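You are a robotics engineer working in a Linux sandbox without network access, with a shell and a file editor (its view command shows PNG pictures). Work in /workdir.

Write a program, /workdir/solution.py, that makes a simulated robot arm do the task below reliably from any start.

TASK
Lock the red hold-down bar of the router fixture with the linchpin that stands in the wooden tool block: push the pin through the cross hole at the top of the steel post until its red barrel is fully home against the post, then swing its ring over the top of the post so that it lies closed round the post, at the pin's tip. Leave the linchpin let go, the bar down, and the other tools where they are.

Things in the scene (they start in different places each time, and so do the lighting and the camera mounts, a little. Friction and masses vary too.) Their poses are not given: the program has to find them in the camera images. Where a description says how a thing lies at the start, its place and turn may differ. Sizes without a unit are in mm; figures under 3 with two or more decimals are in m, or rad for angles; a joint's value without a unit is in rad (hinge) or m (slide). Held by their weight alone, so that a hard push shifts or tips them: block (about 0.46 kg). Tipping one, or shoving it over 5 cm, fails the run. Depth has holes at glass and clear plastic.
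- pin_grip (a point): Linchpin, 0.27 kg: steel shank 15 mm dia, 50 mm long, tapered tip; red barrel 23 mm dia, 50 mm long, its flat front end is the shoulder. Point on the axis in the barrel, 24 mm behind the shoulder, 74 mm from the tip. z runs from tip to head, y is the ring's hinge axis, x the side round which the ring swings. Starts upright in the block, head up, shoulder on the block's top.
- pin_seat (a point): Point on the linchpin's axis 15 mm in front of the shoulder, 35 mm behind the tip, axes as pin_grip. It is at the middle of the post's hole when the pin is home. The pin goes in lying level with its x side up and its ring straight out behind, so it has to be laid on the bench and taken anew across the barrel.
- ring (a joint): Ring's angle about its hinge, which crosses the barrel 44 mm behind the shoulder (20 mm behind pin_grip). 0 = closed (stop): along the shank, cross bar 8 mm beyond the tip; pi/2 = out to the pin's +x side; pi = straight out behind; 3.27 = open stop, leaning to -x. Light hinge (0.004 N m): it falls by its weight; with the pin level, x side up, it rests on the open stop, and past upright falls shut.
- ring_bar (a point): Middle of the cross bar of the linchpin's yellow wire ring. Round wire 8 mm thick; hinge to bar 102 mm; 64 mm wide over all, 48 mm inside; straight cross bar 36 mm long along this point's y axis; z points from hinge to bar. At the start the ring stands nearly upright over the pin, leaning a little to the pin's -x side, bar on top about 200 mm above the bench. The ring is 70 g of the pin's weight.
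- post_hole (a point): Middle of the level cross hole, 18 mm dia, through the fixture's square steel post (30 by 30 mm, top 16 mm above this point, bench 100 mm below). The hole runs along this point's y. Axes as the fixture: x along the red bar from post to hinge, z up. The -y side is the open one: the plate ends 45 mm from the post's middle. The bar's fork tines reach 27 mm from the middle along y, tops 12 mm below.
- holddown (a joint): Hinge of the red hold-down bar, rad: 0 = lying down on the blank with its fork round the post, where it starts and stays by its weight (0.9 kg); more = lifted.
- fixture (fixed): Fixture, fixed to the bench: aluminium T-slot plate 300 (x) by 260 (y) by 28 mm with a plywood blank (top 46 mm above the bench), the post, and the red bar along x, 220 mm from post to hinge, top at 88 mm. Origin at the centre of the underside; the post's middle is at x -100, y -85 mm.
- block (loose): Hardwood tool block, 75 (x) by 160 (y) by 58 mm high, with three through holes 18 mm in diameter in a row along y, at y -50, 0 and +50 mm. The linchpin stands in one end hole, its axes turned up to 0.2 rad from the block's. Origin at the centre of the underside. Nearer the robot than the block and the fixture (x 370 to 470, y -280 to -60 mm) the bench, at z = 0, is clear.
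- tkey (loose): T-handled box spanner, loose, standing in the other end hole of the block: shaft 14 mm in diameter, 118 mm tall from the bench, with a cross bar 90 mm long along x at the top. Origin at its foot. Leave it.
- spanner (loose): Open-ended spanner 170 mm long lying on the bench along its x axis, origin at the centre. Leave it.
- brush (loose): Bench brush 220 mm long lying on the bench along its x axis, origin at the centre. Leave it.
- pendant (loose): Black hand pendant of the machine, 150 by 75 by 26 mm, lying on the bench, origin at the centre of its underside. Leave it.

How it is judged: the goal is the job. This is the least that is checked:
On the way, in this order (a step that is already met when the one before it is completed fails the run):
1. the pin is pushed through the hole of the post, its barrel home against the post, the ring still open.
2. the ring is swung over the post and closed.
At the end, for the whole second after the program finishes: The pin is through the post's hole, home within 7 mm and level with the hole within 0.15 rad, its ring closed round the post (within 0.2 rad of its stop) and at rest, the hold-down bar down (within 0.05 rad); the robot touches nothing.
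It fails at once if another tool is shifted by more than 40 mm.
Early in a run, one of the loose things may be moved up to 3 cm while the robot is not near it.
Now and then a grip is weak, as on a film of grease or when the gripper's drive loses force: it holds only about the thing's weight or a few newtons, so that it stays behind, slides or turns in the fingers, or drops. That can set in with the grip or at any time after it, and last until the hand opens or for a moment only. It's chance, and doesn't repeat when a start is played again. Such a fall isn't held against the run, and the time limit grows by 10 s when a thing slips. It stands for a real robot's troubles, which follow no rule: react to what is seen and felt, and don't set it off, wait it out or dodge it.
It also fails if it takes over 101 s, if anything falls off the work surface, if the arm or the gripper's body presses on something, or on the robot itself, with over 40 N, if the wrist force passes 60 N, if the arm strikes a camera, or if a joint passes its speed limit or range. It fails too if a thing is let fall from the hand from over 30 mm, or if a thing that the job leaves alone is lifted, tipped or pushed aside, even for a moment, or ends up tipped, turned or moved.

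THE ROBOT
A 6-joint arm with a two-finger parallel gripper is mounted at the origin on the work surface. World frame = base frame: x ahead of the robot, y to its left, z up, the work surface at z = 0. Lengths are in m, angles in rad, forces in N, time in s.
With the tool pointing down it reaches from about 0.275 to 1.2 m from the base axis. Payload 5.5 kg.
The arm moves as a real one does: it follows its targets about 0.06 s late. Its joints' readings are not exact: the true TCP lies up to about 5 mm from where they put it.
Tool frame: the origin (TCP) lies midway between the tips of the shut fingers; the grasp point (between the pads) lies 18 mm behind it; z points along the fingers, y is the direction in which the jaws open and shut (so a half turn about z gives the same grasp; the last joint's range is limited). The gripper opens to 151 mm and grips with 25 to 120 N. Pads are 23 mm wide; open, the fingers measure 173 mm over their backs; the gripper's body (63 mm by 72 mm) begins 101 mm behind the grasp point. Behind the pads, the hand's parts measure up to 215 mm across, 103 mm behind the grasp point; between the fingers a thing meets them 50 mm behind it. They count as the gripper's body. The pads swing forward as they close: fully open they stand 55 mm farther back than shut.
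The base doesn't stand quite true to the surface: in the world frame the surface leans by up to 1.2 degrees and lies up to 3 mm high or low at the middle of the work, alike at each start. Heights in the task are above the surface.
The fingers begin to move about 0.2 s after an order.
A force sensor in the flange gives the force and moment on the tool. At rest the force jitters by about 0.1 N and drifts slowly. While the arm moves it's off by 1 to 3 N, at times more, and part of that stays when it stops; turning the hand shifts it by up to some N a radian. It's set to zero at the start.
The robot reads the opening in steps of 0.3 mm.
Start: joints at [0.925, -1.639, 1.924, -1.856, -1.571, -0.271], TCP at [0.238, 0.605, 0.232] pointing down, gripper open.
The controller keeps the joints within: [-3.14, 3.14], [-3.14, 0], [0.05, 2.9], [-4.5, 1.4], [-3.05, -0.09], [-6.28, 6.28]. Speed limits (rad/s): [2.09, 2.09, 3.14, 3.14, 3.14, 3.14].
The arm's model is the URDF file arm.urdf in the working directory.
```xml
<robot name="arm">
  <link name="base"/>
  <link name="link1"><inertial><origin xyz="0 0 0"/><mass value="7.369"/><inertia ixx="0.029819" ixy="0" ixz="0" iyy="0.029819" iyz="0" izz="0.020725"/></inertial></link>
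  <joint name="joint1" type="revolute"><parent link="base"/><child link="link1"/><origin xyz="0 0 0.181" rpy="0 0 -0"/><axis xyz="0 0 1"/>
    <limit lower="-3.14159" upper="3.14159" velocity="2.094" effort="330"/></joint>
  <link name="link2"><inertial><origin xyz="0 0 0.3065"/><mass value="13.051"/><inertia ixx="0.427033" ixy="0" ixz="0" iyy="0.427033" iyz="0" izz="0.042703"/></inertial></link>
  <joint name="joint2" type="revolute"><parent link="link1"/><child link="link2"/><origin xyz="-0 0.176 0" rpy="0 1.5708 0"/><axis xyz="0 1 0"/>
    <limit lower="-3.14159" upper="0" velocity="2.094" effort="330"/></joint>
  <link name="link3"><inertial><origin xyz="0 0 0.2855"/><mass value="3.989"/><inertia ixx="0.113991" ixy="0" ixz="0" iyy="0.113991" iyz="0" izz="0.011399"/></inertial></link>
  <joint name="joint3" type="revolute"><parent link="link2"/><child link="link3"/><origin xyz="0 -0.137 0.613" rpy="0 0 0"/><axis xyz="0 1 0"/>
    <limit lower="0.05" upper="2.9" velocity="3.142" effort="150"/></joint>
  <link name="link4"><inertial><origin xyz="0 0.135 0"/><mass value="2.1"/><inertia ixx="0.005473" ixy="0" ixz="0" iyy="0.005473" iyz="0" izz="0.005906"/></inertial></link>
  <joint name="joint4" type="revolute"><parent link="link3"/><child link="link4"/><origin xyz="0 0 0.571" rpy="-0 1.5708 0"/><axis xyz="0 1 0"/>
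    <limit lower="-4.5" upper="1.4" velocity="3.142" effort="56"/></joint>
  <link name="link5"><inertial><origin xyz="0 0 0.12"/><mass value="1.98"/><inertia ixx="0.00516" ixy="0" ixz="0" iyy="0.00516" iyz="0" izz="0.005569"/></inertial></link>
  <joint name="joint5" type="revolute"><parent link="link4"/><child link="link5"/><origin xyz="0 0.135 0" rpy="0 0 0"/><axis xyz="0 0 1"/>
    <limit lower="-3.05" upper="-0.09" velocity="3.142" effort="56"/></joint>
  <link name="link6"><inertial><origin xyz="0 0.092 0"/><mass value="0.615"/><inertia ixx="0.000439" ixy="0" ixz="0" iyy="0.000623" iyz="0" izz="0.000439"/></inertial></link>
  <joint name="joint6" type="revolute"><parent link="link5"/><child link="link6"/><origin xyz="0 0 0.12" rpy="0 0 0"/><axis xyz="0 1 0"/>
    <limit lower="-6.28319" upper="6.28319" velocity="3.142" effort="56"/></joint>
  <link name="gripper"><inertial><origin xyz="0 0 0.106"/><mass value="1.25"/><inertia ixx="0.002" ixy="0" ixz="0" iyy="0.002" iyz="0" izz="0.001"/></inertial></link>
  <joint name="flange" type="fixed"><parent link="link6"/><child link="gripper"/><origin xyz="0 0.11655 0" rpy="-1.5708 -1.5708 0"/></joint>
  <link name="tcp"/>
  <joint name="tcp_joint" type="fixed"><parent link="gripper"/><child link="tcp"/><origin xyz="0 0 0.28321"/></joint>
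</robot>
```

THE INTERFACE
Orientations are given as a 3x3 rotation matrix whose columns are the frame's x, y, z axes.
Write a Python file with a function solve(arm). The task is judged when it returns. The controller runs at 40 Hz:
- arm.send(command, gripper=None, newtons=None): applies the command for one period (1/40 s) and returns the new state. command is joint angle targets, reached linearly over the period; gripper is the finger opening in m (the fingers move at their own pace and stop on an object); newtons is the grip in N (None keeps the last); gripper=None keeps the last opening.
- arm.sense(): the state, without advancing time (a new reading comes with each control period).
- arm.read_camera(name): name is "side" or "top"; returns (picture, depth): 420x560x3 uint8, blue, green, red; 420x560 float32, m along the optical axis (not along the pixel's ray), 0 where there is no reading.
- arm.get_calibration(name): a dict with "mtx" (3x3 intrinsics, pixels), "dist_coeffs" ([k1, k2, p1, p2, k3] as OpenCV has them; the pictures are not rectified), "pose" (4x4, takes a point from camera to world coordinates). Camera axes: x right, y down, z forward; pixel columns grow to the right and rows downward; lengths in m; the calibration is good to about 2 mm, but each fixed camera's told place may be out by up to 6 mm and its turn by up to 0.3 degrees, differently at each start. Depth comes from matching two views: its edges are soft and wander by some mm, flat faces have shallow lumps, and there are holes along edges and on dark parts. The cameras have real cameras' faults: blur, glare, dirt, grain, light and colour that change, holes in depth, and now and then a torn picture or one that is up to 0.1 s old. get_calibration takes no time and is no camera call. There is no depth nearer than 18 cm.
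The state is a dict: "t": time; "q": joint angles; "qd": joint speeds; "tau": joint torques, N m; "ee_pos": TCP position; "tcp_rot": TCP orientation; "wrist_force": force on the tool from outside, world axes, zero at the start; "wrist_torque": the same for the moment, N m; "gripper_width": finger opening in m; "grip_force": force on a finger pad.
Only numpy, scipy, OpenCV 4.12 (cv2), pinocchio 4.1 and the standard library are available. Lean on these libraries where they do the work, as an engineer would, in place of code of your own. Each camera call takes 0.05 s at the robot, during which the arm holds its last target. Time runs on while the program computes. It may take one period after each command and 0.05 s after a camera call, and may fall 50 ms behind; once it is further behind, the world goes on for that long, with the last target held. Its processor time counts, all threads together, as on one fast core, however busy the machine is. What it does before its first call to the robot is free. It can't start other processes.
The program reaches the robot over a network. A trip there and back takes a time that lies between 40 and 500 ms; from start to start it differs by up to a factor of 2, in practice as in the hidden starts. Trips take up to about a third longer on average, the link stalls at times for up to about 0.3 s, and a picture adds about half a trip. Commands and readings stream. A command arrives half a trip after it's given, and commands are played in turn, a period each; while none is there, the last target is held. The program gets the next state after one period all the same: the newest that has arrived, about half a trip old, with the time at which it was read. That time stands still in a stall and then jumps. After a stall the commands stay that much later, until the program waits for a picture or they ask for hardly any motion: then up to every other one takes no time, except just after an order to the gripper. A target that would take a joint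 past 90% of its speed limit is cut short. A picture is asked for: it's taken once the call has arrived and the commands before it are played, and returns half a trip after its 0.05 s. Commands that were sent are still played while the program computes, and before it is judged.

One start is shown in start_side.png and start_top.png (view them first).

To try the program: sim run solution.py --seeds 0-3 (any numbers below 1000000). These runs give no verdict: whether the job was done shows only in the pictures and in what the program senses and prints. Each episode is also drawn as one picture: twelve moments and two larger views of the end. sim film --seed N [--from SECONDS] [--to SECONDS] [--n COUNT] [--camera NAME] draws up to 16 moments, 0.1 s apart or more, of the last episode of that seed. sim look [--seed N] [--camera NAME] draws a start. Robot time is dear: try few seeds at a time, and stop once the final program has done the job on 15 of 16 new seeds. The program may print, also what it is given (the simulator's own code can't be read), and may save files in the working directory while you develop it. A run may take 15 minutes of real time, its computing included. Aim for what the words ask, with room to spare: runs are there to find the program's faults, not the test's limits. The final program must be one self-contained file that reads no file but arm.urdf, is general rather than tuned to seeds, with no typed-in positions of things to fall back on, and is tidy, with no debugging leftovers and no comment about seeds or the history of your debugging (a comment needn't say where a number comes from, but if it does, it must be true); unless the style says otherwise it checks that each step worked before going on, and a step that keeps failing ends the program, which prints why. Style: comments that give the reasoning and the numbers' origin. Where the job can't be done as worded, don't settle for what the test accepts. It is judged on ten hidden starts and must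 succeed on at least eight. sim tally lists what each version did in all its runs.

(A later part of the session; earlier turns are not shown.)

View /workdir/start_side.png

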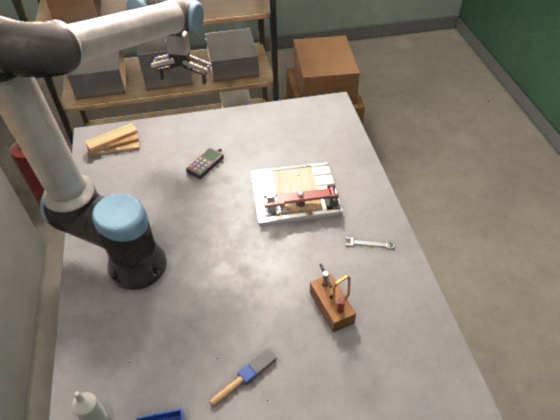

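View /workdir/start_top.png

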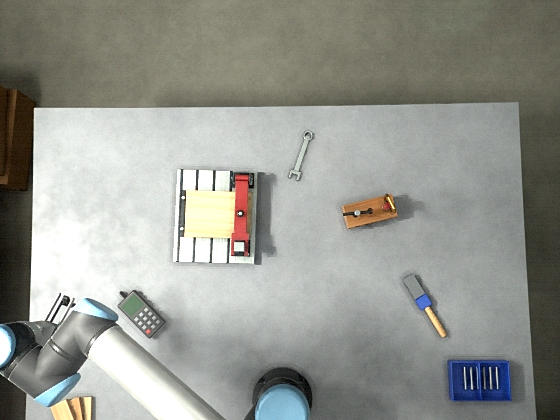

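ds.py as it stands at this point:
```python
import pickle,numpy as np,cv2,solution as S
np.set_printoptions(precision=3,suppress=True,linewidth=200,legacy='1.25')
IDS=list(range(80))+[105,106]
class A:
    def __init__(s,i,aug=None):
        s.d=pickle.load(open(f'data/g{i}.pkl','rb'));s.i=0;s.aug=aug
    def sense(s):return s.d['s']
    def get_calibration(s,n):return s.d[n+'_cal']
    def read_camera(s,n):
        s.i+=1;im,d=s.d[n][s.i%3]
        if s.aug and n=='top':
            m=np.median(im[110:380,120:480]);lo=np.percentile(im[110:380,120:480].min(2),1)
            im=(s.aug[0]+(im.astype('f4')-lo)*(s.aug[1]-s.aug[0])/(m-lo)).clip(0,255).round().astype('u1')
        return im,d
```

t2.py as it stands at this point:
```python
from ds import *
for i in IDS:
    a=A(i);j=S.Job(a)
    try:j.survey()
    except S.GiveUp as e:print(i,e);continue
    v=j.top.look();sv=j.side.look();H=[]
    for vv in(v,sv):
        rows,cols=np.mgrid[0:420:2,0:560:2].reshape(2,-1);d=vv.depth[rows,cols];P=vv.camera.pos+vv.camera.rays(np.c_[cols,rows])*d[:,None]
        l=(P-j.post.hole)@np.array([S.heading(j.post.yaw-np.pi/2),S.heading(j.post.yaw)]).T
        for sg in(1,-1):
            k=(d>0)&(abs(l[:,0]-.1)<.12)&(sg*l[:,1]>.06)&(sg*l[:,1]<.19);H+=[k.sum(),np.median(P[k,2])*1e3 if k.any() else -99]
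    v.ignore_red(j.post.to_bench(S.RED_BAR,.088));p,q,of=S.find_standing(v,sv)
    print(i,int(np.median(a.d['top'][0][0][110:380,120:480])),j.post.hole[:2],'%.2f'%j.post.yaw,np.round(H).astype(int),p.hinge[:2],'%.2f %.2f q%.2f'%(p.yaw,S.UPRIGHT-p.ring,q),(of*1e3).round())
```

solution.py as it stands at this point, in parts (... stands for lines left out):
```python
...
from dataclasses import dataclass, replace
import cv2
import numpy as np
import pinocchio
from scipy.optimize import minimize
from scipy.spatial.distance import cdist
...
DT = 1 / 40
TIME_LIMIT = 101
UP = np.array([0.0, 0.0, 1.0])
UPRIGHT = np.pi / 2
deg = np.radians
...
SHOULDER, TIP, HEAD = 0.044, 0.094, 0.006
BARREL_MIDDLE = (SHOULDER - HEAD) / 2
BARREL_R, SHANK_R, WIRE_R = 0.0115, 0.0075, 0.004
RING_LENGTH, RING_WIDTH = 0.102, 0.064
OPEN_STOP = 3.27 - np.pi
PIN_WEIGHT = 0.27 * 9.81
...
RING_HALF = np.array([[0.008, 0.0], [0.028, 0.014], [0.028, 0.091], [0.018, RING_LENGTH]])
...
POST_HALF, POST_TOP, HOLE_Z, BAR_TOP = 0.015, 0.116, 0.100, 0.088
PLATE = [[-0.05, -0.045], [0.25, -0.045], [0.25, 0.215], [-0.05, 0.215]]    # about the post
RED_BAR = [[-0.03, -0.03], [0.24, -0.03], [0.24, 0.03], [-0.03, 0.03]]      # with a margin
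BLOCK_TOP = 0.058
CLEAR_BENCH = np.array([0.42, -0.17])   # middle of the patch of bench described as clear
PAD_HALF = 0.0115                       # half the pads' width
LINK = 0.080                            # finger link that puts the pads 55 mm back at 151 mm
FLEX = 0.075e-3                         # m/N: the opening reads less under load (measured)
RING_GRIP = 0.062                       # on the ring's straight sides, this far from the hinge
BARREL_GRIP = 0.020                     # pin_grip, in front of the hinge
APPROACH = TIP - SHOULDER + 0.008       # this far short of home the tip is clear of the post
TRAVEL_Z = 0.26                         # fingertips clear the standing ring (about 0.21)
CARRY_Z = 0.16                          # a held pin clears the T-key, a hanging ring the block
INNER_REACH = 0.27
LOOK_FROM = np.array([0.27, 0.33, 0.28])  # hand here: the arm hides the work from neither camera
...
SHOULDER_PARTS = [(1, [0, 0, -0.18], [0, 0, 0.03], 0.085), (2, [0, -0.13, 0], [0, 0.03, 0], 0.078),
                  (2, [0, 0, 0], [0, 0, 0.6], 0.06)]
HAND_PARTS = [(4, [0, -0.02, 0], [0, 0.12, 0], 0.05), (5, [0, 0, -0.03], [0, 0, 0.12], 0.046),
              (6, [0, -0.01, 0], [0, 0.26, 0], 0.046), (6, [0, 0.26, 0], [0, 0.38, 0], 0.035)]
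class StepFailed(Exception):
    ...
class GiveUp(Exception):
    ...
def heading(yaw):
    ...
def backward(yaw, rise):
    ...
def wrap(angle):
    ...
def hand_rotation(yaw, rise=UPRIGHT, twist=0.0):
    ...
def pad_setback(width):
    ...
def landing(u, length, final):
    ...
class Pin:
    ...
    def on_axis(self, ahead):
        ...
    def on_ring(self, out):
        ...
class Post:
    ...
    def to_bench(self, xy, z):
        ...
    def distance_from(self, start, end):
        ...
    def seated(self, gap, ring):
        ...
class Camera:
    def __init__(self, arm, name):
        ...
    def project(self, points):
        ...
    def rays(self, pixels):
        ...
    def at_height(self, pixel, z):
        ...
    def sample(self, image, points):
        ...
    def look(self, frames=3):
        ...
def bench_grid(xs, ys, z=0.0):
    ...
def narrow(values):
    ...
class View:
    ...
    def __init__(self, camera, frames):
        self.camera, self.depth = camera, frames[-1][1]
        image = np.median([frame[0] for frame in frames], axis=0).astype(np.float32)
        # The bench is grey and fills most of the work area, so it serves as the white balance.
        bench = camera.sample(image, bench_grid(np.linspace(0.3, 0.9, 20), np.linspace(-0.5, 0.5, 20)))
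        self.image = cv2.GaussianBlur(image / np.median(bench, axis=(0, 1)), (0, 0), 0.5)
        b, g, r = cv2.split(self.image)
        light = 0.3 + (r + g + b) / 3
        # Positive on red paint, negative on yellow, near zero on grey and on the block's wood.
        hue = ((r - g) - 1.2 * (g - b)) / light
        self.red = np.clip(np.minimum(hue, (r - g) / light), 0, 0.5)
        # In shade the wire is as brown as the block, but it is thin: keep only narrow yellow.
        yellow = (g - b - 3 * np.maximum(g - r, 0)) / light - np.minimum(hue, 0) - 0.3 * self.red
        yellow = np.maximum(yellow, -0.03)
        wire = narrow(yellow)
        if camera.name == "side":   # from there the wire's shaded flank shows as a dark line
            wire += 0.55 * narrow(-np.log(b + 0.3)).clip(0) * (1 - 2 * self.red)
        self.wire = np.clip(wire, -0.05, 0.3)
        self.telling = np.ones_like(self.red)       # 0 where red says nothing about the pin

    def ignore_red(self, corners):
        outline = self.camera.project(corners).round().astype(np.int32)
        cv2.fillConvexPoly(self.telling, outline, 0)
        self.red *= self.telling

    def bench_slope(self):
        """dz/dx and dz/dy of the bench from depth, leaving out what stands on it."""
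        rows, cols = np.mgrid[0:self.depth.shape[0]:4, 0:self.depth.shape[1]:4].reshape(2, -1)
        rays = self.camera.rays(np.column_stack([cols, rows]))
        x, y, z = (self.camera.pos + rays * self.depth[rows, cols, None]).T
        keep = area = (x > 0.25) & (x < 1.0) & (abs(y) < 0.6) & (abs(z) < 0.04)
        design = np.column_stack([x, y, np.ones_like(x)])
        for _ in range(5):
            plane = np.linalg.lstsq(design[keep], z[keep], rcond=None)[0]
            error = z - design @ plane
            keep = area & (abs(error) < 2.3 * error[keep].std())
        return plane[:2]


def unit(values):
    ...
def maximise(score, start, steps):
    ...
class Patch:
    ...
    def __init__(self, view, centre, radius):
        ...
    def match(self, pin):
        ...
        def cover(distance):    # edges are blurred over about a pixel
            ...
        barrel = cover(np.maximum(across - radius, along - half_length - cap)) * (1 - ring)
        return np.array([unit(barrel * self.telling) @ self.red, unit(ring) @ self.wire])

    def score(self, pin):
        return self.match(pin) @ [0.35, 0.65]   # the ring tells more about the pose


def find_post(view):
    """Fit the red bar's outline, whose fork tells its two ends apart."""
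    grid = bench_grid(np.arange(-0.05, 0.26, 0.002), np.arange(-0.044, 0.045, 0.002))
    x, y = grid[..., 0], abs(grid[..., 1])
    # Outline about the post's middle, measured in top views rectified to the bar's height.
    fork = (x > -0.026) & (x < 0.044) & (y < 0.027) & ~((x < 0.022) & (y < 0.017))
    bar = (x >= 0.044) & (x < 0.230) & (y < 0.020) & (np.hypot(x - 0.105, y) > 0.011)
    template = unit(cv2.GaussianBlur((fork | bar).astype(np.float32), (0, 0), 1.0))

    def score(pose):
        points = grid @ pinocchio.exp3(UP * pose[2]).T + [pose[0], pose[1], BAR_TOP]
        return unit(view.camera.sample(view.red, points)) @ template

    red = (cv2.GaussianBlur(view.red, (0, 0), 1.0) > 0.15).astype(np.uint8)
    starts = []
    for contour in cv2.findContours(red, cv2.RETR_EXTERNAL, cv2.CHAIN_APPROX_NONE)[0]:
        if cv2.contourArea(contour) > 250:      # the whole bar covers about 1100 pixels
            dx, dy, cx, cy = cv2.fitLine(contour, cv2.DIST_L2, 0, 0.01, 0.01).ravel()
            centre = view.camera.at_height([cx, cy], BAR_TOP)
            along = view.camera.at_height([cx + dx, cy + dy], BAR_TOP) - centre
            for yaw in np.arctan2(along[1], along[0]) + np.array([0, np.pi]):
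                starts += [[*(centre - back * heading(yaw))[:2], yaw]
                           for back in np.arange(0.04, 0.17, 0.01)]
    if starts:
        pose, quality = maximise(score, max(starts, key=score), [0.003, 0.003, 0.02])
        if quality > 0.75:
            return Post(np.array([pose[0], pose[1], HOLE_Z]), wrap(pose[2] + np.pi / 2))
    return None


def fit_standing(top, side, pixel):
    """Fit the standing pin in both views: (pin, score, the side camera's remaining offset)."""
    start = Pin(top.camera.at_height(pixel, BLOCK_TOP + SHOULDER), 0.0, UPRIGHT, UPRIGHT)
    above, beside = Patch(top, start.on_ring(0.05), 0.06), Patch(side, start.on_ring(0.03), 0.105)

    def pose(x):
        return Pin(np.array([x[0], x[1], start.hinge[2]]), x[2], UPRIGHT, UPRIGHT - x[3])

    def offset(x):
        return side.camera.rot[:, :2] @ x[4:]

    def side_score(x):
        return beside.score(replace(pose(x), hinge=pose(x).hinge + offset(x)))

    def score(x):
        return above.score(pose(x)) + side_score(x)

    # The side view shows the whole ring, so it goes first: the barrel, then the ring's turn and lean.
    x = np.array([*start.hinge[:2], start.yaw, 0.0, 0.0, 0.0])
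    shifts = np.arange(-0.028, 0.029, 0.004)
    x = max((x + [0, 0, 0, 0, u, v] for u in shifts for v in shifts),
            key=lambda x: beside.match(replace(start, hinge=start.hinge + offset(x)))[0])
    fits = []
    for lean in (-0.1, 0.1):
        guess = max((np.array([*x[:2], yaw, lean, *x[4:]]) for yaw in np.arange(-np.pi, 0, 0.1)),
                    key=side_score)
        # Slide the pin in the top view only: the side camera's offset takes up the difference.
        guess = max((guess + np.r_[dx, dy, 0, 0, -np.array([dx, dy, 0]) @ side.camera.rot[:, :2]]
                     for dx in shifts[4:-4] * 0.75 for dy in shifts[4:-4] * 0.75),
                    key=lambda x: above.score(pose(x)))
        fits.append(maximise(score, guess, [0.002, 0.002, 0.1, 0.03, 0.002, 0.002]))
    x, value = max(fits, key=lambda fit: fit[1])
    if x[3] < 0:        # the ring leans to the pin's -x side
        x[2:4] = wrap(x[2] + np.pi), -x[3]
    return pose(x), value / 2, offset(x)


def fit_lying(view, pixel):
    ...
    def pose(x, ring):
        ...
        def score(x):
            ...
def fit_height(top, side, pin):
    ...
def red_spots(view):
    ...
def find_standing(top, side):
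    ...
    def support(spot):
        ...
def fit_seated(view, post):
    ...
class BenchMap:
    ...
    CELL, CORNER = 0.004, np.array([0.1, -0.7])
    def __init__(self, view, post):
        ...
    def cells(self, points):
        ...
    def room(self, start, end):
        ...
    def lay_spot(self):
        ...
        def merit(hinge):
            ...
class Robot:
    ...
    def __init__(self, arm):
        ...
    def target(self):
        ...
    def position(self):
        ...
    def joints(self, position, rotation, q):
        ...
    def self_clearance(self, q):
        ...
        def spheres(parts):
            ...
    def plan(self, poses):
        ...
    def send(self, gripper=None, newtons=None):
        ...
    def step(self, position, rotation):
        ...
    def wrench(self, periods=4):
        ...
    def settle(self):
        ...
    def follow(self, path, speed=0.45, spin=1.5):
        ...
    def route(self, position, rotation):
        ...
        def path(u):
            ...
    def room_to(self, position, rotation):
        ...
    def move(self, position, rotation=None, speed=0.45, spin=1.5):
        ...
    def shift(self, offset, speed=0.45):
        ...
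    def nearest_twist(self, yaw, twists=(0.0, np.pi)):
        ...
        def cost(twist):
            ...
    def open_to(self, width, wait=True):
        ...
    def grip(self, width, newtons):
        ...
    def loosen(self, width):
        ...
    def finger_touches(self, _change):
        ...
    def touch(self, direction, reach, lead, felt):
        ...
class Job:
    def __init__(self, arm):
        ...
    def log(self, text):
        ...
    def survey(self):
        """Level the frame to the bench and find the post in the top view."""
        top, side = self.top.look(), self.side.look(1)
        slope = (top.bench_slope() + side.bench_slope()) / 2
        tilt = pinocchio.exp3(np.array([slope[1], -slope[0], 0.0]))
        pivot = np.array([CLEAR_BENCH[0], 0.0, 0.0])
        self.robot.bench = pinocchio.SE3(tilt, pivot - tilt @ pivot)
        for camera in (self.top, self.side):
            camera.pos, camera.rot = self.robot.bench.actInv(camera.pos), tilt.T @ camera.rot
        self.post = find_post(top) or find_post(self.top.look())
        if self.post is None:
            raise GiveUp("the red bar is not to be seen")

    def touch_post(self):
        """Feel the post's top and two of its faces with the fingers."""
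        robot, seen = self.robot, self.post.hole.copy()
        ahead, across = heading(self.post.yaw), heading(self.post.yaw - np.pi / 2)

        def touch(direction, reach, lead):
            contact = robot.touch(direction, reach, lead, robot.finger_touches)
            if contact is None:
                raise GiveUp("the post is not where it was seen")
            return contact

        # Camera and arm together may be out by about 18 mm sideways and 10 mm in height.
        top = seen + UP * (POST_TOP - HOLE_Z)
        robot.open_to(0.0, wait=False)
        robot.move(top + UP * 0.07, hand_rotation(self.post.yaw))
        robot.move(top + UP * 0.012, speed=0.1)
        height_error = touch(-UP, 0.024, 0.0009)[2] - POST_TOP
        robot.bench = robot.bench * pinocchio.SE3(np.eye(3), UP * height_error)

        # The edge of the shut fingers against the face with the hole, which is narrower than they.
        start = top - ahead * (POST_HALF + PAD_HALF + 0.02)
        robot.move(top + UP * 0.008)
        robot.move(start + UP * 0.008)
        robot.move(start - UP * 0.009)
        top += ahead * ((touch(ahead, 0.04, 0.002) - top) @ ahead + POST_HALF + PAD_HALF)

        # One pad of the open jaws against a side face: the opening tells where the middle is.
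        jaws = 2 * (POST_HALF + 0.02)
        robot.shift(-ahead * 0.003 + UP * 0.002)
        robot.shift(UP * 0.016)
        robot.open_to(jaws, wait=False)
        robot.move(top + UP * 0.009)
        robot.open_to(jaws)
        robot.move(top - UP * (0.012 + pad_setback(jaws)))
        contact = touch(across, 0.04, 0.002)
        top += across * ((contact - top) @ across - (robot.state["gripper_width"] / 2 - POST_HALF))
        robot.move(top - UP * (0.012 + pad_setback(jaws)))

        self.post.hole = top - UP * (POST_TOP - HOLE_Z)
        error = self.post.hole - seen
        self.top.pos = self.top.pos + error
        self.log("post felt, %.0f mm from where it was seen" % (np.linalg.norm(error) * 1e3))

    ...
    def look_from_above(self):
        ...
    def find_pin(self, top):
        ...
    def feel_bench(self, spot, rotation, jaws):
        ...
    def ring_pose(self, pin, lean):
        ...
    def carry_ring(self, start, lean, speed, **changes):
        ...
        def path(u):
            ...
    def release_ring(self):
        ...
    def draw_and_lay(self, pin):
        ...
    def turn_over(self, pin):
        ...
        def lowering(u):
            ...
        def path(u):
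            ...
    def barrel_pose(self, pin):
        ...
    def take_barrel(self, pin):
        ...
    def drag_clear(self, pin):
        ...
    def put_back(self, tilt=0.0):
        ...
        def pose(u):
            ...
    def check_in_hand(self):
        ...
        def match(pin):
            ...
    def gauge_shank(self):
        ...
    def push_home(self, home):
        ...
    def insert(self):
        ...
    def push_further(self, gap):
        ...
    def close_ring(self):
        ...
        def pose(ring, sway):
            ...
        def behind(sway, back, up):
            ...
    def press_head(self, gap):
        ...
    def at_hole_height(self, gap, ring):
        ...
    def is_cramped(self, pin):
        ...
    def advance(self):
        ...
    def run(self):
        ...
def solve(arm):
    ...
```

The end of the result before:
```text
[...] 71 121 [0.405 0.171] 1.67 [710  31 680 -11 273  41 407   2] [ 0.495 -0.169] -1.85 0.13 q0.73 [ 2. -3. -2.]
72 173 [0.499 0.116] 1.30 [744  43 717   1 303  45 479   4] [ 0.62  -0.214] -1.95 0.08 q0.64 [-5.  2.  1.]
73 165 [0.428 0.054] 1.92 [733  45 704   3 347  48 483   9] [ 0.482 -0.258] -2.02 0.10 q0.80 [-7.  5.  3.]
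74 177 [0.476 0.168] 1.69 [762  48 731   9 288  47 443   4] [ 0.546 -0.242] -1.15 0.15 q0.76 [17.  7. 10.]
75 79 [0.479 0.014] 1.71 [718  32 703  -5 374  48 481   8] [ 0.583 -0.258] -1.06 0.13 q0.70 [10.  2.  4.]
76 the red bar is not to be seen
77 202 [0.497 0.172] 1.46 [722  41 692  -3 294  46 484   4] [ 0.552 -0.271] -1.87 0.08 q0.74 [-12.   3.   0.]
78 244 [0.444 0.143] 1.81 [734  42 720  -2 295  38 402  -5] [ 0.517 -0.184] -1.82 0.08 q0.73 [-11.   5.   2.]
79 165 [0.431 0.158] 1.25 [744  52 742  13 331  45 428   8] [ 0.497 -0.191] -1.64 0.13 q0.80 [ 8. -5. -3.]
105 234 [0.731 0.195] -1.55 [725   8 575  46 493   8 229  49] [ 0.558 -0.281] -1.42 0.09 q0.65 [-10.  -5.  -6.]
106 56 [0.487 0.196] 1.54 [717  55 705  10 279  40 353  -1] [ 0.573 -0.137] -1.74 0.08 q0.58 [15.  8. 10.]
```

```bash
cd /workdir && cat > t3.py <<'E'
from ds import *
R=[]
for i in (54,59,76,56):
    a=A(i);j=S.Job(a);v=j.top.look();sv=j.side.look();c=lambda x:cv2.resize(x[140:280,140:440],None,fx=1.6,fy=1.6)
    d=v.depth;h=(np.median(d[140:280,140:440])-d)*1500+30
    R.append(np.hstack([c(a.d['top'][0][0]),c(cv2.cvtColor((v.red*500).astype('u1'),8)),c(cv2.cvtColor(np.where(d>0,h,0).clip(0,255).astype('u1'),8)),cv2.resize(a.d['side'][0][0][130:330,200:400],(224,224))]))
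cv2.imwrite('z.png',np.vstack(R))
E
python3 t3.py
```

View /workdir/z.png

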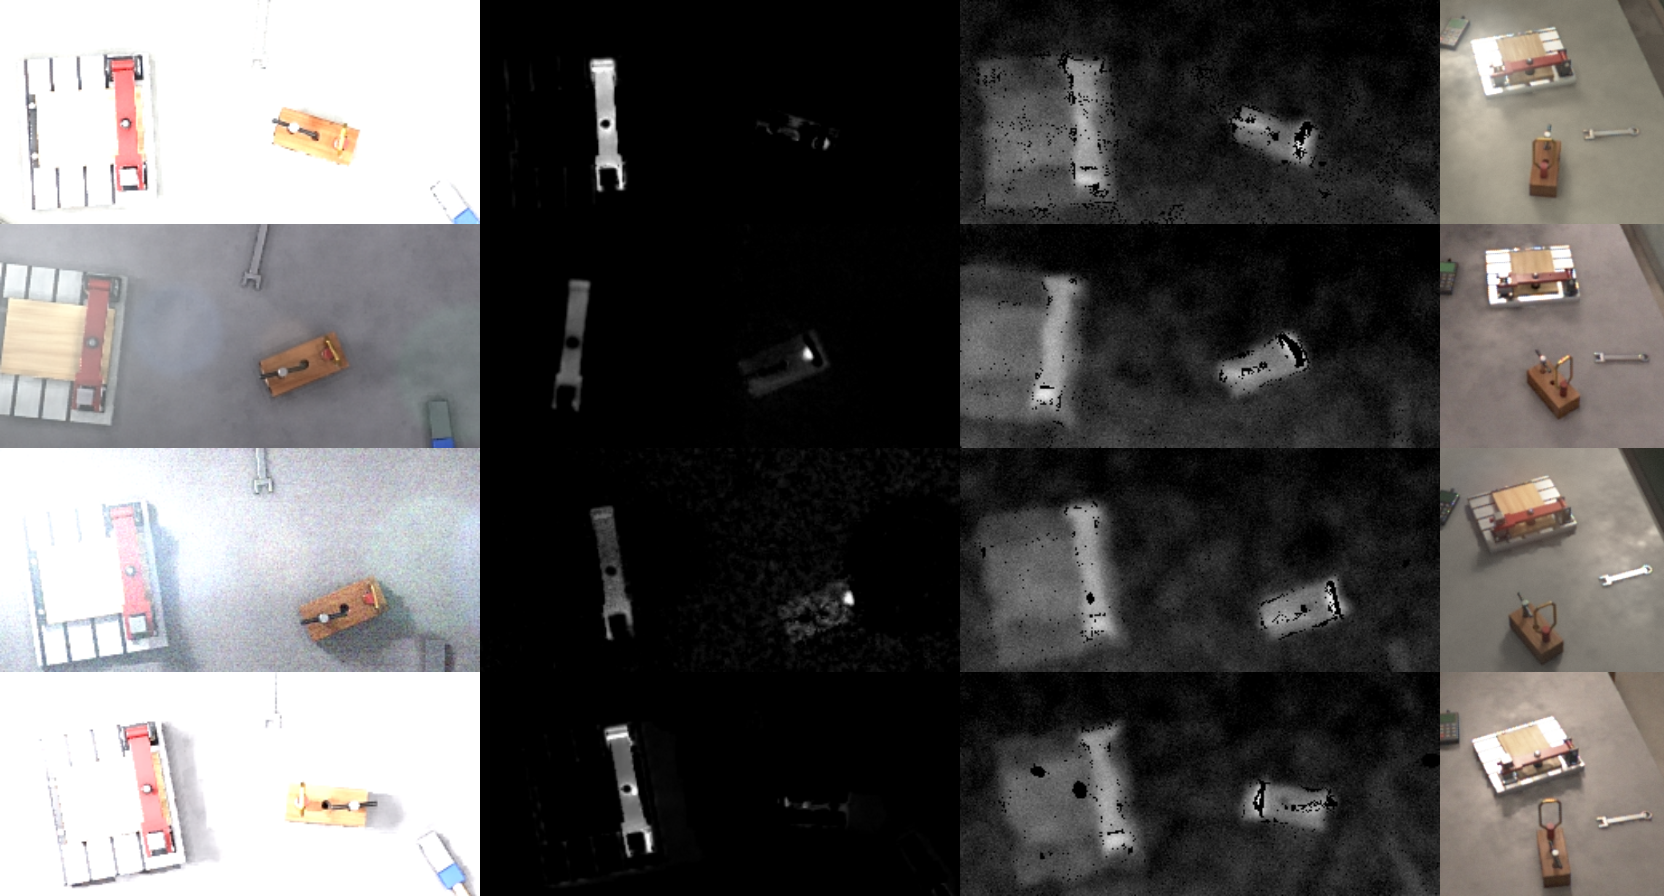

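```bash
cd /workdir && cp solution.py sol_v23.py && python3 - <<'E'
s=open('solution.py').read()
def rep(a,b):
    global s
    assert s.count(a)==1,a
    s=s.replace(a,b)
rep('''        bench = camera.sample(image, bench_grid(np.linspace(0.3, 0.9, 20), np.linspace(-0.5, 0.5, 20)))
        self.image = cv2.GaussianBlur(image / np.median(bench, axis=(0, 1)), (0, 0), 0.5)
''','''        bench = camera.sample(image, bench_grid(np.linspace(0.3, 0.9, 20), np.linspace(-0.5, 0.5, 20)))
        bench = np.median(bench, axis=(0, 1))
        # A dark picture has its blacks cut off, which makes shaded wood look red: lift them again.
        lift = max(0, 110 - bench.mean()) * bench / bench.mean()
        self.image = cv2.GaussianBlur(((image + lift) / (bench + lift)).astype(np.float32), (0, 0), 0.5)
''')
a=s.index("    def bench_slope(self):");b=s.index("        keep = area =")
s=s[:a]+'''    def cloud(self):
        """Every fourth point of the depth picture, in space."""
        rows, cols = np.argwhere(self.depth[::4, ::4] > 0).T * 4
        rays = self.camera.rays(np.column_stack([cols, rows]))
        return self.camera.pos + rays * self.depth[rows, cols, None]

    def bench_slope(self):
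        """dz/dx and dz/dy of the bench from depth, leaving out what stands on it."""
        x, y, z = self.cloud().T
'''+s[b:]
a=s.index("def find_post(view):");b=s.index("def fit_standing(")
s=s[:a]+'''class BarOutline:
    """The red bar's outline, drawn at height `z` and scored against a view."""

    def __init__(self, view, z):
        self.view = view
        self.grid = bench_grid(np.arange(-0.05, 0.26, 0.002), np.arange(-0.044, 0.045, 0.002), z)
        x, y = self.grid[..., 0], abs(self.grid[..., 1])
        # About the post's middle, measured in top views rectified to the bar's height.
        fork = (x > -0.026) & (x < 0.044) & (y < 0.027) & ~((x < 0.022) & (y < 0.017))
        bar = (x >= 0.044) & (x < 0.230) & (y < 0.020) & (np.hypot(x - 0.105, y) > 0.011)
        self.template = unit(cv2.GaussianBlur((fork | bar).astype(np.float32), (0, 0), 1.0))
        self.inside = fork | bar

    def score(self, pose):
        """Correlation for the fixture at (x, y, yaw)."""
        points = self.grid @ pinocchio.exp3(UP * pose[2]).T + [pose[0], pose[1], 0.0]
        red = self.view.camera.sample(self.view.red, points)
        # Glare pales the paint unevenly, so all that is as red as most of the bar counts the same.
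        return unit(np.minimum(red, max(np.median(red[self.inside]), 0.02))) @ self.template


def find_post(view):
    """Fit the red bar in the top view. The post is at the end that puts the plate on its +y side."""
    outline, cloud, starts = BarOutline(view, BAR_TOP), view.cloud(), []
    red = cv2.GaussianBlur(view.red, (0, 0), 1.0)
    for level in (0.04, 0.08, 0.16):
        contours = cv2.findContours((red > level).astype(np.uint8), cv2.RETR_EXTERNAL, cv2.CHAIN_APPROX_NONE)
        # The whole bar covers about 1100 pixels.
        for contour in (contour for contour in contours[0] if 250 < cv2.contourArea(contour) < 2500):
            dx, dy, cx, cy = cv2.fitLine(contour, cv2.DIST_L2, 0, 0.01, 0.01).ravel()
            centre = view.camera.at_height([cx, cy], BAR_TOP)
            along = view.camera.at_height([cx + dx, cy + dy], BAR_TOP) - centre
            yaw = np.arctan2(along[1], along[0])
            x, y, z = ((cloud - centre) @ pinocchio.exp3(UP * yaw)).T
            left, right = (z[(abs(x) < 0.1) & (abs(y - side) < 0.06)] for side in (0.12, -0.12))
            step = np.median(left) - np.median(right) if min(len(left), len(right)) > 20 else 0.0
            if abs(step) > 0.02:        # the blank stands 46 mm over the bench
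                yaw += np.pi * (step < 0)
                starts += [[*(centre - back * heading(yaw))[:2], yaw] for back in np.arange(0.04, 0.2, 0.015)]
    if starts:
        pose, quality = maximise(outline.score, max(starts, key=outline.score), [0.003, 0.003, 0.02])
        print('DBG q %.2f'%quality,end=' ')
        if quality > 0.7:
            return Post(np.array([pose[0], pose[1], HOLE_Z]), wrap(pose[2] + np.pi / 2))
    return None


def side_error(view, post):
    """How far from the post's known place the side view shows it."""
    outline = BarOutline(view, BAR_TOP - 0.008)     # from there the bar's flank shows too

    def score(error):
        return outline.score([*(post.hole[:2] + error), post.yaw - np.pi / 2])
    shifts = np.arange(-0.024, 0.025, 0.008)
    start = max(([dx, dy] for dx in shifts for dy in shifts), key=score)
    e,q=maximise(score, start, [0.003, 0.003]);print('%.2f'%q,e*1e3,end=' ')
    return np.append(e, 0.0)


'''+s[b:]
rep("top, side = self.top.look(), self.side.look(1)","top, side = self.top.look(), self.side.look()")
rep('''            raise GiveUp("the red bar is not to be seen")
''','''            raise GiveUp("the red bar is not to be seen")
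        self.side.pos = self.side.pos - side_error(side, self.post)
''')
rep("        self.top.pos = self.top.pos + error\n","        self.top.pos, self.side.pos = self.top.pos + error, self.side.pos + error\n")
open('solution.py','w').write(s)
E
cat > t2.py <<'E'
from ds import *
import time
O=[]
for i in IDS:
    a=A(i);j=S.Job(a);t=time.process_time()
    try:j.survey()
    except S.GiveUp as e:print(i,e);continue
    t=time.process_time()-t
    v=j.top.look();sv=j.side.look()
    v.ignore_red(j.post.to_bench(S.RED_BAR,.088));t2=time.process_time();p,q,of=S.find_standing(v,sv);t2=time.process_time()-t2
    O.append(of@j.side.rot[:,:2]*1e3)
    print('#',i,int(np.median(a.d['top'][0][0][110:380,120:480])),j.post.hole[:2],'%.3f'%j.post.yaw,p.hinge[:2],'%.2f %.2f q%.2f'%(p.yaw,S.UPRIGHT-p.ring,q),O[-1].round(1),'%.2f %.2f'%(t,t2))
O=np.array(O);print(np.median(O,0),1.48*np.median(abs(O-np.median(O,0)),0))
E
python3 t2.py
```

```text
DBG q 0.96 0.84 [-6.949  1.804] # 0 220 [0.488 0.228] 1.239 [ 0.601 -0.089] -1.59 0.08 q0.71 [-2.4  1.3] 0.16 0.28
DBG q 0.98 0.86 [  7.935 -15.668] # 1 127 [0.416 0.135] 1.892 [ 0.46  -0.298] -1.61 0.10 q0.77 [-5.1 -1.2] 0.15 0.48
DBG q 0.96 0.79 [0.439 5.86 ] # 2 120 [0.48  0.152] 1.289 [ 0.631 -0.175] -2.10 0.11 q0.68 [-5.8 -1.4] 0.16 0.22
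DBG q 0.97 0.81 [5.335 0.388] # 3 212 [0.411 0.111] 1.631 [ 0.511 -0.19 ] -1.86 0.13 q0.80 [-4.6  0.8] 0.15 0.22
DBG q 0.96 0.71 [4.763 3.576] # 4 157 [0.435 0.19 ] 1.271 [ 0.509 -0.269] -1.87 0.13 q0.74 [-3.9  1.4] 0.15 0.40
DBG q 0.98 0.81 [-3.186  7.825] # 5 184 [0.492 0.077] 1.422 [ 0.566 -0.294] -2.09 0.10 q0.77 [ 3.5 -0.7] 0.15 0.47
DBG q 0.97 0.88 [ 9.006 14.453] # 6 147 [0.483 0.112] 1.489 [ 0.617 -0.201] -1.55 0.10 q0.75 [-4.2  4. ] 0.15 0.45
DBG q 0.95 0.70 [-0.739  6.086] # 7 205 [0.376 0.235] 1.378 [ 0.474 -0.21 ] -1.38 0.14 q0.73 [-4.4 -0.4] 0.14 0.21
DBG q 0.99 0.90 [-0.917 -2.309] # 8 63 [0.469 0.027] 1.777 [ 0.579 -0.32 ] -1.72 0.12 q0.79 [-3.2  1.5] 0.13 0.23
DBG q 0.93 0.73 [-16.489   8.106] # 9 255 [0.459 0.191] 1.761 [ 0.503 -0.071] -1.44 0.11 q0.61 [3.4 2.9] 0.14 0.30
DBG q 0.98 0.89 [ 0.619 16.527] # 10 232 [0.452 0.035] 1.327 [ 0.547 -0.416] -1.33 0.15 q0.76 [-1.2  1.5] 0.14 0.28
DBG q 0.94 0.77 [12.666  5.313] # 11 255 [0.429 0.061] 1.246 [ 0.529 -0.373] -1.73 0.08 q0.62 [-4.8 -6.7] 0.13 0.43
DBG q 0.95 0.84 [-13.447   2.795] # 12 216 [0.358 0.28 ] 1.336 [ 0.451 -0.209] -1.87 0.12 q0.72 [6.1 1.7] 0.15 0.24
DBG q 0.97 0.82 [-12.182   3.032] # 13 139 [0.474 0.053] 1.409 [ 0.509 -0.386] -1.86 0.10 q0.71 [-1.9 -1.8] 0.15 0.43
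DBG q 0.98 0.81 [ 0.813 -6.894] # 14 147 [0.462 0.159] 1.829 [ 0.527 -0.226] -1.57 0.14 q0.78 [-1.8 -0.6] 0.14 0.41
DBG q 0.97 0.83 [1.353 0.076] # 15 181 [0.427 0.138] 1.257 [ 0.527 -0.368] -1.55 0.13 q0.75 [-5.7 -1.9] 0.14 0.48
DBG q 0.97 0.85 [2.118 9.161] # 16 190 [0.376 0.217] 1.458 [ 0.492 -0.239] -1.18 0.08 q0.72 [3.  1.3] 0.15 0.46
DBG q 0.97 0.85 [ 6.425 -5.664] # 17 208 [0.443 0.141] 1.483 [ 0.508 -0.273] -1.42 0.10 q0.76 [-1.2 -1. ] 0.15 0.24
DBG q 0.97 0.86 [-1.148 13.549] # 18 250 [0.401 0.137] 1.280 [ 0.55  -0.328] -1.39 0.14 q0.75 [0.5 3.2] 0.14 0.46
DBG q 0.97 0.80 [ 2.011 -3.041] # 19 119 [0.468 0.265] 1.264 [ 0.576 -0.206] -1.55 0.08 q0.76 [-4.9 -0.1] 0.15 0.46
DBG q 0.97 0.76 [5.614 1.558] # 20 172 [0.425 0.106] 1.595 [ 0.502 -0.244] -1.23 0.08 q0.82 [-4.1 -2.8] 0.14 0.25
DBG q 0.95 0.83 [ -8.601 -13.185] # 21 159 [0.505 0.172] 1.284 [ 0.622 -0.163] -1.83 0.08 q0.68 [-5.7 -1.6] 0.15 0.46
DBG q 0.96 0.86 [-3.866  9.042] # 22 174 [ 0.484 -0.022] 1.683 [ 0.585 -0.387] -1.49 0.12 q0.78 [-1.9 -1.1] 0.14 0.26
DBG q 0.92 0.86 [-9.811  4.057] # 23 151 [0.413 0.145] 1.299 [ 0.506 -0.294] -1.84 0.14 q0.78 [-0.7 -0.8] 0.14 0.81
DBG q 0.96 0.81 [  7.223 -17.081] # 24 92 [0.413 0.185] 1.581 [ 0.535 -0.125] -1.90 0.08 q0.70 [-3.2  2.1] 0.14 0.25
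DBG q 0.97 0.86 [10.501 14.069] # 25 168 [0.404 0.093] 1.484 [ 0.48  -0.221] -1.18 0.14 q0.76 [-0.2  4.5] 0.14 0.35
DBG q 0.98 0.39 [-61.309 -25.177] # 26 162 [0.432 0.11 ] 1.720 [ 0.518 -0.284] 2.83 0.02 q0.32 [ 25.5 -42.4] 0.15 0.22
DBG q 0.96 0.86 [-5.23   8.808] # 27 185 [0.397 0.188] 1.448 [ 0.501 -0.214] -1.94 0.07 q0.82 [-5.3  1.6] 0.14 0.23
DBG q 0.98 0.85 [ 4.34  -5.118] # 28 85 [0.458 0.094] 1.254 [ 0.545 -0.404] -1.06 0.14 q0.73 [-7.3 -4. ] 0.14 0.19
DBG q 0.96 0.74 [4.714 1.515] # 29 152 [0.394 0.236] 1.408 [ 0.499 -0.231] -1.62 0.08 q0.80 [-7.3 -0.7] 0.14 0.48
DBG q 0.96 0.89 [3.154 4.846] # 30 139 [0.444 0.04 ] 1.644 [ 0.579 -0.247] -1.84 0.12 q0.68 [-0.4  3.6] 0.15 0.41
DBG q 0.96 0.59 [-21.036 -10.885] # 31 185 [0.434 0.198] 1.552 [ 0.498 -0.223] -1.60 0.08 q0.71 [ 0.2 -7.1] 0.15 0.29
DBG q 0.97 0.75 [ 6.689 -1.658] # 32 69 [0.413 0.169] 1.451 [ 0.537 -0.142] -1.41 0.09 q0.77 [-2.9 -0.6] 0.14 0.21
DBG q 0.95 0.90 [0.36  4.092] # 33 140 [0.434 0.142] 1.400 [ 0.549 -0.316] -1.70 0.09 q0.70 [-3.4 -0.3] 0.13 0.23
DBG q 0.97 0.87 [ 3.23  10.192] # 34 162 [0.431 0.094] 1.687 [ 0.526 -0.23 ] -1.17 0.08 q0.81 [-4.4  0.6] 0.13 0.28
DBG q 0.96 0.83 [-2.92  -6.025] # 35 145 [ 0.486 -0.011] 1.890 [ 0.514 -0.34 ] -1.34 0.13 q0.75 [-6.3 -3. ] 0.14 0.49
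DBG q 0.97 0.73 [2.75  8.698] # 36 189 [0.429 0.082] 1.507 [ 0.574 -0.342] -1.27 0.14 q0.73 [-4.5 -3.7] 0.14 0.19
DBG q 0.96 0.87 [-5.834  0.942] # 37 255 [0.412 0.192] 1.721 [ 0.487 -0.129] -1.90 0.10 q0.71 [-2.5  1.2] 0.14 0.19
DBG q 0.96 0.87 [-2.389 11.571] # 38 135 [0.418 0.099] 1.668 [ 0.526 -0.327] -1.71 0.10 q0.74 [-0.9  0.4] 0.13 0.43
DBG q 0.96 0.86 [2.902 4.225] # 39 180 [0.483 0.184] 1.442 [ 0.603 -0.131] -1.81 0.10 q0.67 [-4.6  5.7] 0.13 0.23
DBG q 0.98 0.85 [23.18  16.855] # 40 212 [0.442 0.091] 1.267 [ 0.559 -0.252] -1.88 0.13 q0.77 [-3.7  5.3] 0.13 0.49
DBG q 0.97 0.87 [ 7.836 -8.984] # 41 176 [0.509 0.166] 1.804 [ 0.578 -0.266] -1.33 0.09 q0.69 [-5.5 -1.5] 0.14 0.30
DBG q 0.95 0.80 [ 2.996 15.543] # 42 104 [0.502 0.082] 1.713 [ 0.526 -0.197] -1.17 0.08 q0.72 [-1.9  2. ] 0.14 0.37
DBG q 0.95 0.77 [15.423 -9.48 ] # 43 141 [0.518 0.072] 1.816 [ 0.591 -0.212] -1.64 0.13 q0.74 [-6.4 -0.7] 0.13 0.44
DBG q 0.98 0.88 [-1.863 -6.389] # 44 188 [0.506 0.016] 1.906 [ 0.573 -0.239] -1.74 0.13 q0.75 [-4.5  1.5] 0.14 0.22
DBG q 0.97 0.89 [-12.599  17.015] # 45 172 [ 0.503 -0.026] 1.797 [ 0.574 -0.418] -1.36 0.16 q0.76 [-0.7 -0.1] 0.14 0.24
DBG q 0.98 0.87 [-2.502 11.91 ] # 46 54 [ 0.48  -0.008] 1.658 [ 0.554 -0.324] -1.32 0.13 q0.78 [-3.  -0.9] 0.14 0.21
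DBG q 0.98 0.84 [-4.464 -4.33 ] # 47 63 [0.387 0.2  ] 1.294 [ 0.523 -0.281] -1.15 0.14 q0.69 [-2.5 -1. ] 0.13 0.19
DBG q 0.97 0.83 [-7.273 16.234] # 48 214 [0.462 0.183] 1.706 [ 0.554 -0.104] -1.78 0.10 q0.68 [-0.4  3.1] 0.14 0.21
DBG q 0.95 0.60 [ 6.674 -1.332] # 49 128 [0.424 0.174] 1.654 [ 0.544 -0.275] -1.12 0.10 q0.77 [-4.3 -7. ] 0.14 0.40
DBG q 0.99 0.83 [7.87  6.294] # 50 58 [0.466 0.124] 1.908 [ 0.493 -0.284] -1.57 0.14 q0.70 [-4.5  1.1] 0.14 0.23
DBG q 0.96 0.87 [-6.973 -1.739] # 51 115 [0.483 0.065] 1.377 [ 0.589 -0.385] -1.25 0.13 q0.77 [-1.4 -1.9] 0.14 0.20
DBG q 0.97 0.86 [12.877 11.133] # 52 141 [0.479 0.117] 1.230 [ 0.57  -0.319] -1.95 0.09 q0.70 [-5.8 -0.9] 0.14 0.27
DBG q 0.96 0.82 [ 7.322 10.764] # 53 212 [ 0.492 -0.005] 1.880 [ 0.55  -0.307] -1.49 0.14 q0.73 [-5.1  2.4] 0.14 0.26
DBG q 0.94 0.80 [ 0.337 11.533] # 54 255 [0.438 0.187] 1.630 [ 0.499 -0.23 ] -1.82 0.14 q0.65 [-5.3  4.2] 0.14 0.43
DBG q 0.96 0.83 [ 7.902 10.967] # 55 133 [0.442 0.226] 1.378 [ 0.506 -0.13 ] -1.15 0.10 q0.78 [2.6 3. ] 0.15 0.37
DBG q 0.91 0.67 [-9.792  4.182] # 56 255 [0.462 0.129] 1.726 [ 0.529 -0.162] -1.71 0.10 q0.55 [ 7.7 -5. ] 0.15 0.61
DBG q 0.98 0.82 [0.796 1.628] # 57 89 [0.506 0.048] 1.462 [ 0.579 -0.308] -1.40 0.11 q0.71 [-3.3 -0.1] 0.13 0.23
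DBG q 0.98 0.88 [ 2.056 12.348] # 58 173 [0.46  0.258] 1.367 [ 0.621 -0.127] -1.99 0.07 q0.67 [-7.   9.2] 0.14 0.22
DBG q 0.96 0.76 [4.28  8.173] # 59 123 [0.45  0.252] 1.482 [ 0.542 -0.222] -1.11 0.10 q0.77 [-3.6 -3.1] 0.14 0.20
DBG q 0.98 0.70 [-4.785  9.038] # 60 55 [ 0.461 -0.023] 1.917 [ 0.572 -0.383] -1.38 0.14 q0.66 [-10.3   0.6] 0.14 0.21
DBG q 0.99 0.84 [-2.479 -0.406] # 61 59 [0.455 0.128] 1.718 [ 0.55  -0.266] -1.16 0.14 q0.62 [1.1 1. ] 0.14 0.24
DBG q 0.96 0.85 [ 7.177 -3.244] # 62 180 [0.402 0.241] 1.416 [ 0.524 -0.186] -1.45 0.08 q0.76 [-2.7 -1. ] 0.15 0.49
DBG q 0.97 0.83 [11.188 27.535] # 63 182 [0.419 0.235] 1.573 [ 0.498 -0.142] -1.76 0.08 q0.77 [-3.   4.5] 0.14 0.41
DBG q 0.97 0.86 [-8.551  1.125] # 64 178 [0.457 0.122] 1.448 [ 0.558 -0.342] -1.45 0.15 q0.77 [-0.2  0.5] 0.14 0.46
DBG q 0.99 0.82 [-9.808 -8.904] # 65 72 [0.469 0.123] 1.384 [ 0.65  -0.218] -2.18 0.07 q0.66 [-5.8 -2.6] 0.14 0.25
DBG q 0.98 0.49 [-36.119 -10.94 ] # 66 64 [0.525 0.038] 1.668 [ 0.586 -0.27 ] -1.61 0.10 q0.69 [ 38.3 -23.1] 0.14 0.66
DBG q 0.98 0.89 [-2.189 -3.204] # 67 64 [0.444 0.02 ] 1.435 [ 0.564 -0.297] -1.87 0.10 q0.77 [-5.2  0.8] 0.13 0.45
DBG q 0.98 0.81 [-4.124  5.177] # 68 56 [0.462 0.123] 1.666 [ 0.573 -0.203] -1.43 0.12 q0.72 [-3.7  2. ] 0.15 0.22
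DBG q 0.97 0.85 [ 4.744 14.036] # 69 72 [0.506 0.095] 1.740 [ 0.569 -0.294] -1.59 0.13 q0.62 [1.4 1.6] 0.15 0.25
DBG q 0.96 0.90 [12.762 11.249] # 70 160 [0.528 0.005] 1.898 [ 0.628 -0.314] -2.04 0.07 q0.80 [-4.4  3.6] 0.13 0.28
DBG q 0.97 0.30 [ -5.844 -31.741] # 71 121 [0.405 0.172] 1.665 [ 0.496 -0.169] -1.85 0.13 q0.72 [ -0.2 -21.2] 0.16 0.39
DBG q 0.97 0.88 [-2.474  6.102] # 72 173 [0.499 0.116] 1.306 [ 0.62  -0.214] -1.95 0.09 q0.64 [-1.4  2.8] 0.14 0.44
DBG q 0.97 0.87 [-4.744  8.136] # 73 165 [0.428 0.054] 1.917 [ 0.482 -0.258] -2.02 0.10 q0.80 [-2.   1.5] 0.14 0.48
DBG q 0.97 0.58 [-25.811   2.965] # 74 177 [0.477 0.168] 1.686 [ 0.546 -0.242] -1.17 0.15 q0.43 [15.7 25.5] 0.15 0.62
DBG q 0.98 0.86 [14.914  6.287] # 75 79 [0.479 0.014] 1.709 [ 0.583 -0.258] -1.06 0.13 q0.70 [-3.2  1.5] 0.14 0.20
DBG q 0.96 0.80 [ 1.608 -9.837] # 76 197 [0.435 0.17 ] 1.727 [ 0.488 -0.282] -1.38 0.10 q0.69 [-1.8 -0.7] 0.14 0.25
DBG q 0.96 0.87 [-10.368   3.563] # 77 202 [0.497 0.173] 1.454 [ 0.552 -0.27 ] -1.87 0.07 q0.74 [-1.1  0.3] 0.13 0.24
DBG q 0.95 0.56 [-17.581  -3.069] # 78 244 [0.444 0.143] 1.806 [ 0.516 -0.184] -1.82 0.08 q0.73 [ 5.  -8.5] 0.15 0.48
DBG q 0.96 0.84 [ 6.14  -6.963] # 79 165 [0.431 0.158] 1.247 [ 0.499 -0.191] -1.65 0.13 q0.80 [-0.3  0.4] 0.14 0.46
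DBG q 0.94 0.78 [ -6.468 -13.755] # 105 234 [0.481 0.194] 1.576 [ 0.558 -0.281] -1.42 0.09 q0.65 [-6.4 -2.5] 0.14 0.27
DBG q 0.98 0.85 [-1.68  -2.538] # 106 56 [0.487 0.196] 1.544 [ 0.587 -0.125] -2.10 0.16 q0.60 [ 1.1 -2. ] 0.14 0.46
[-2.99   0.132] [3.097 2.312]
```

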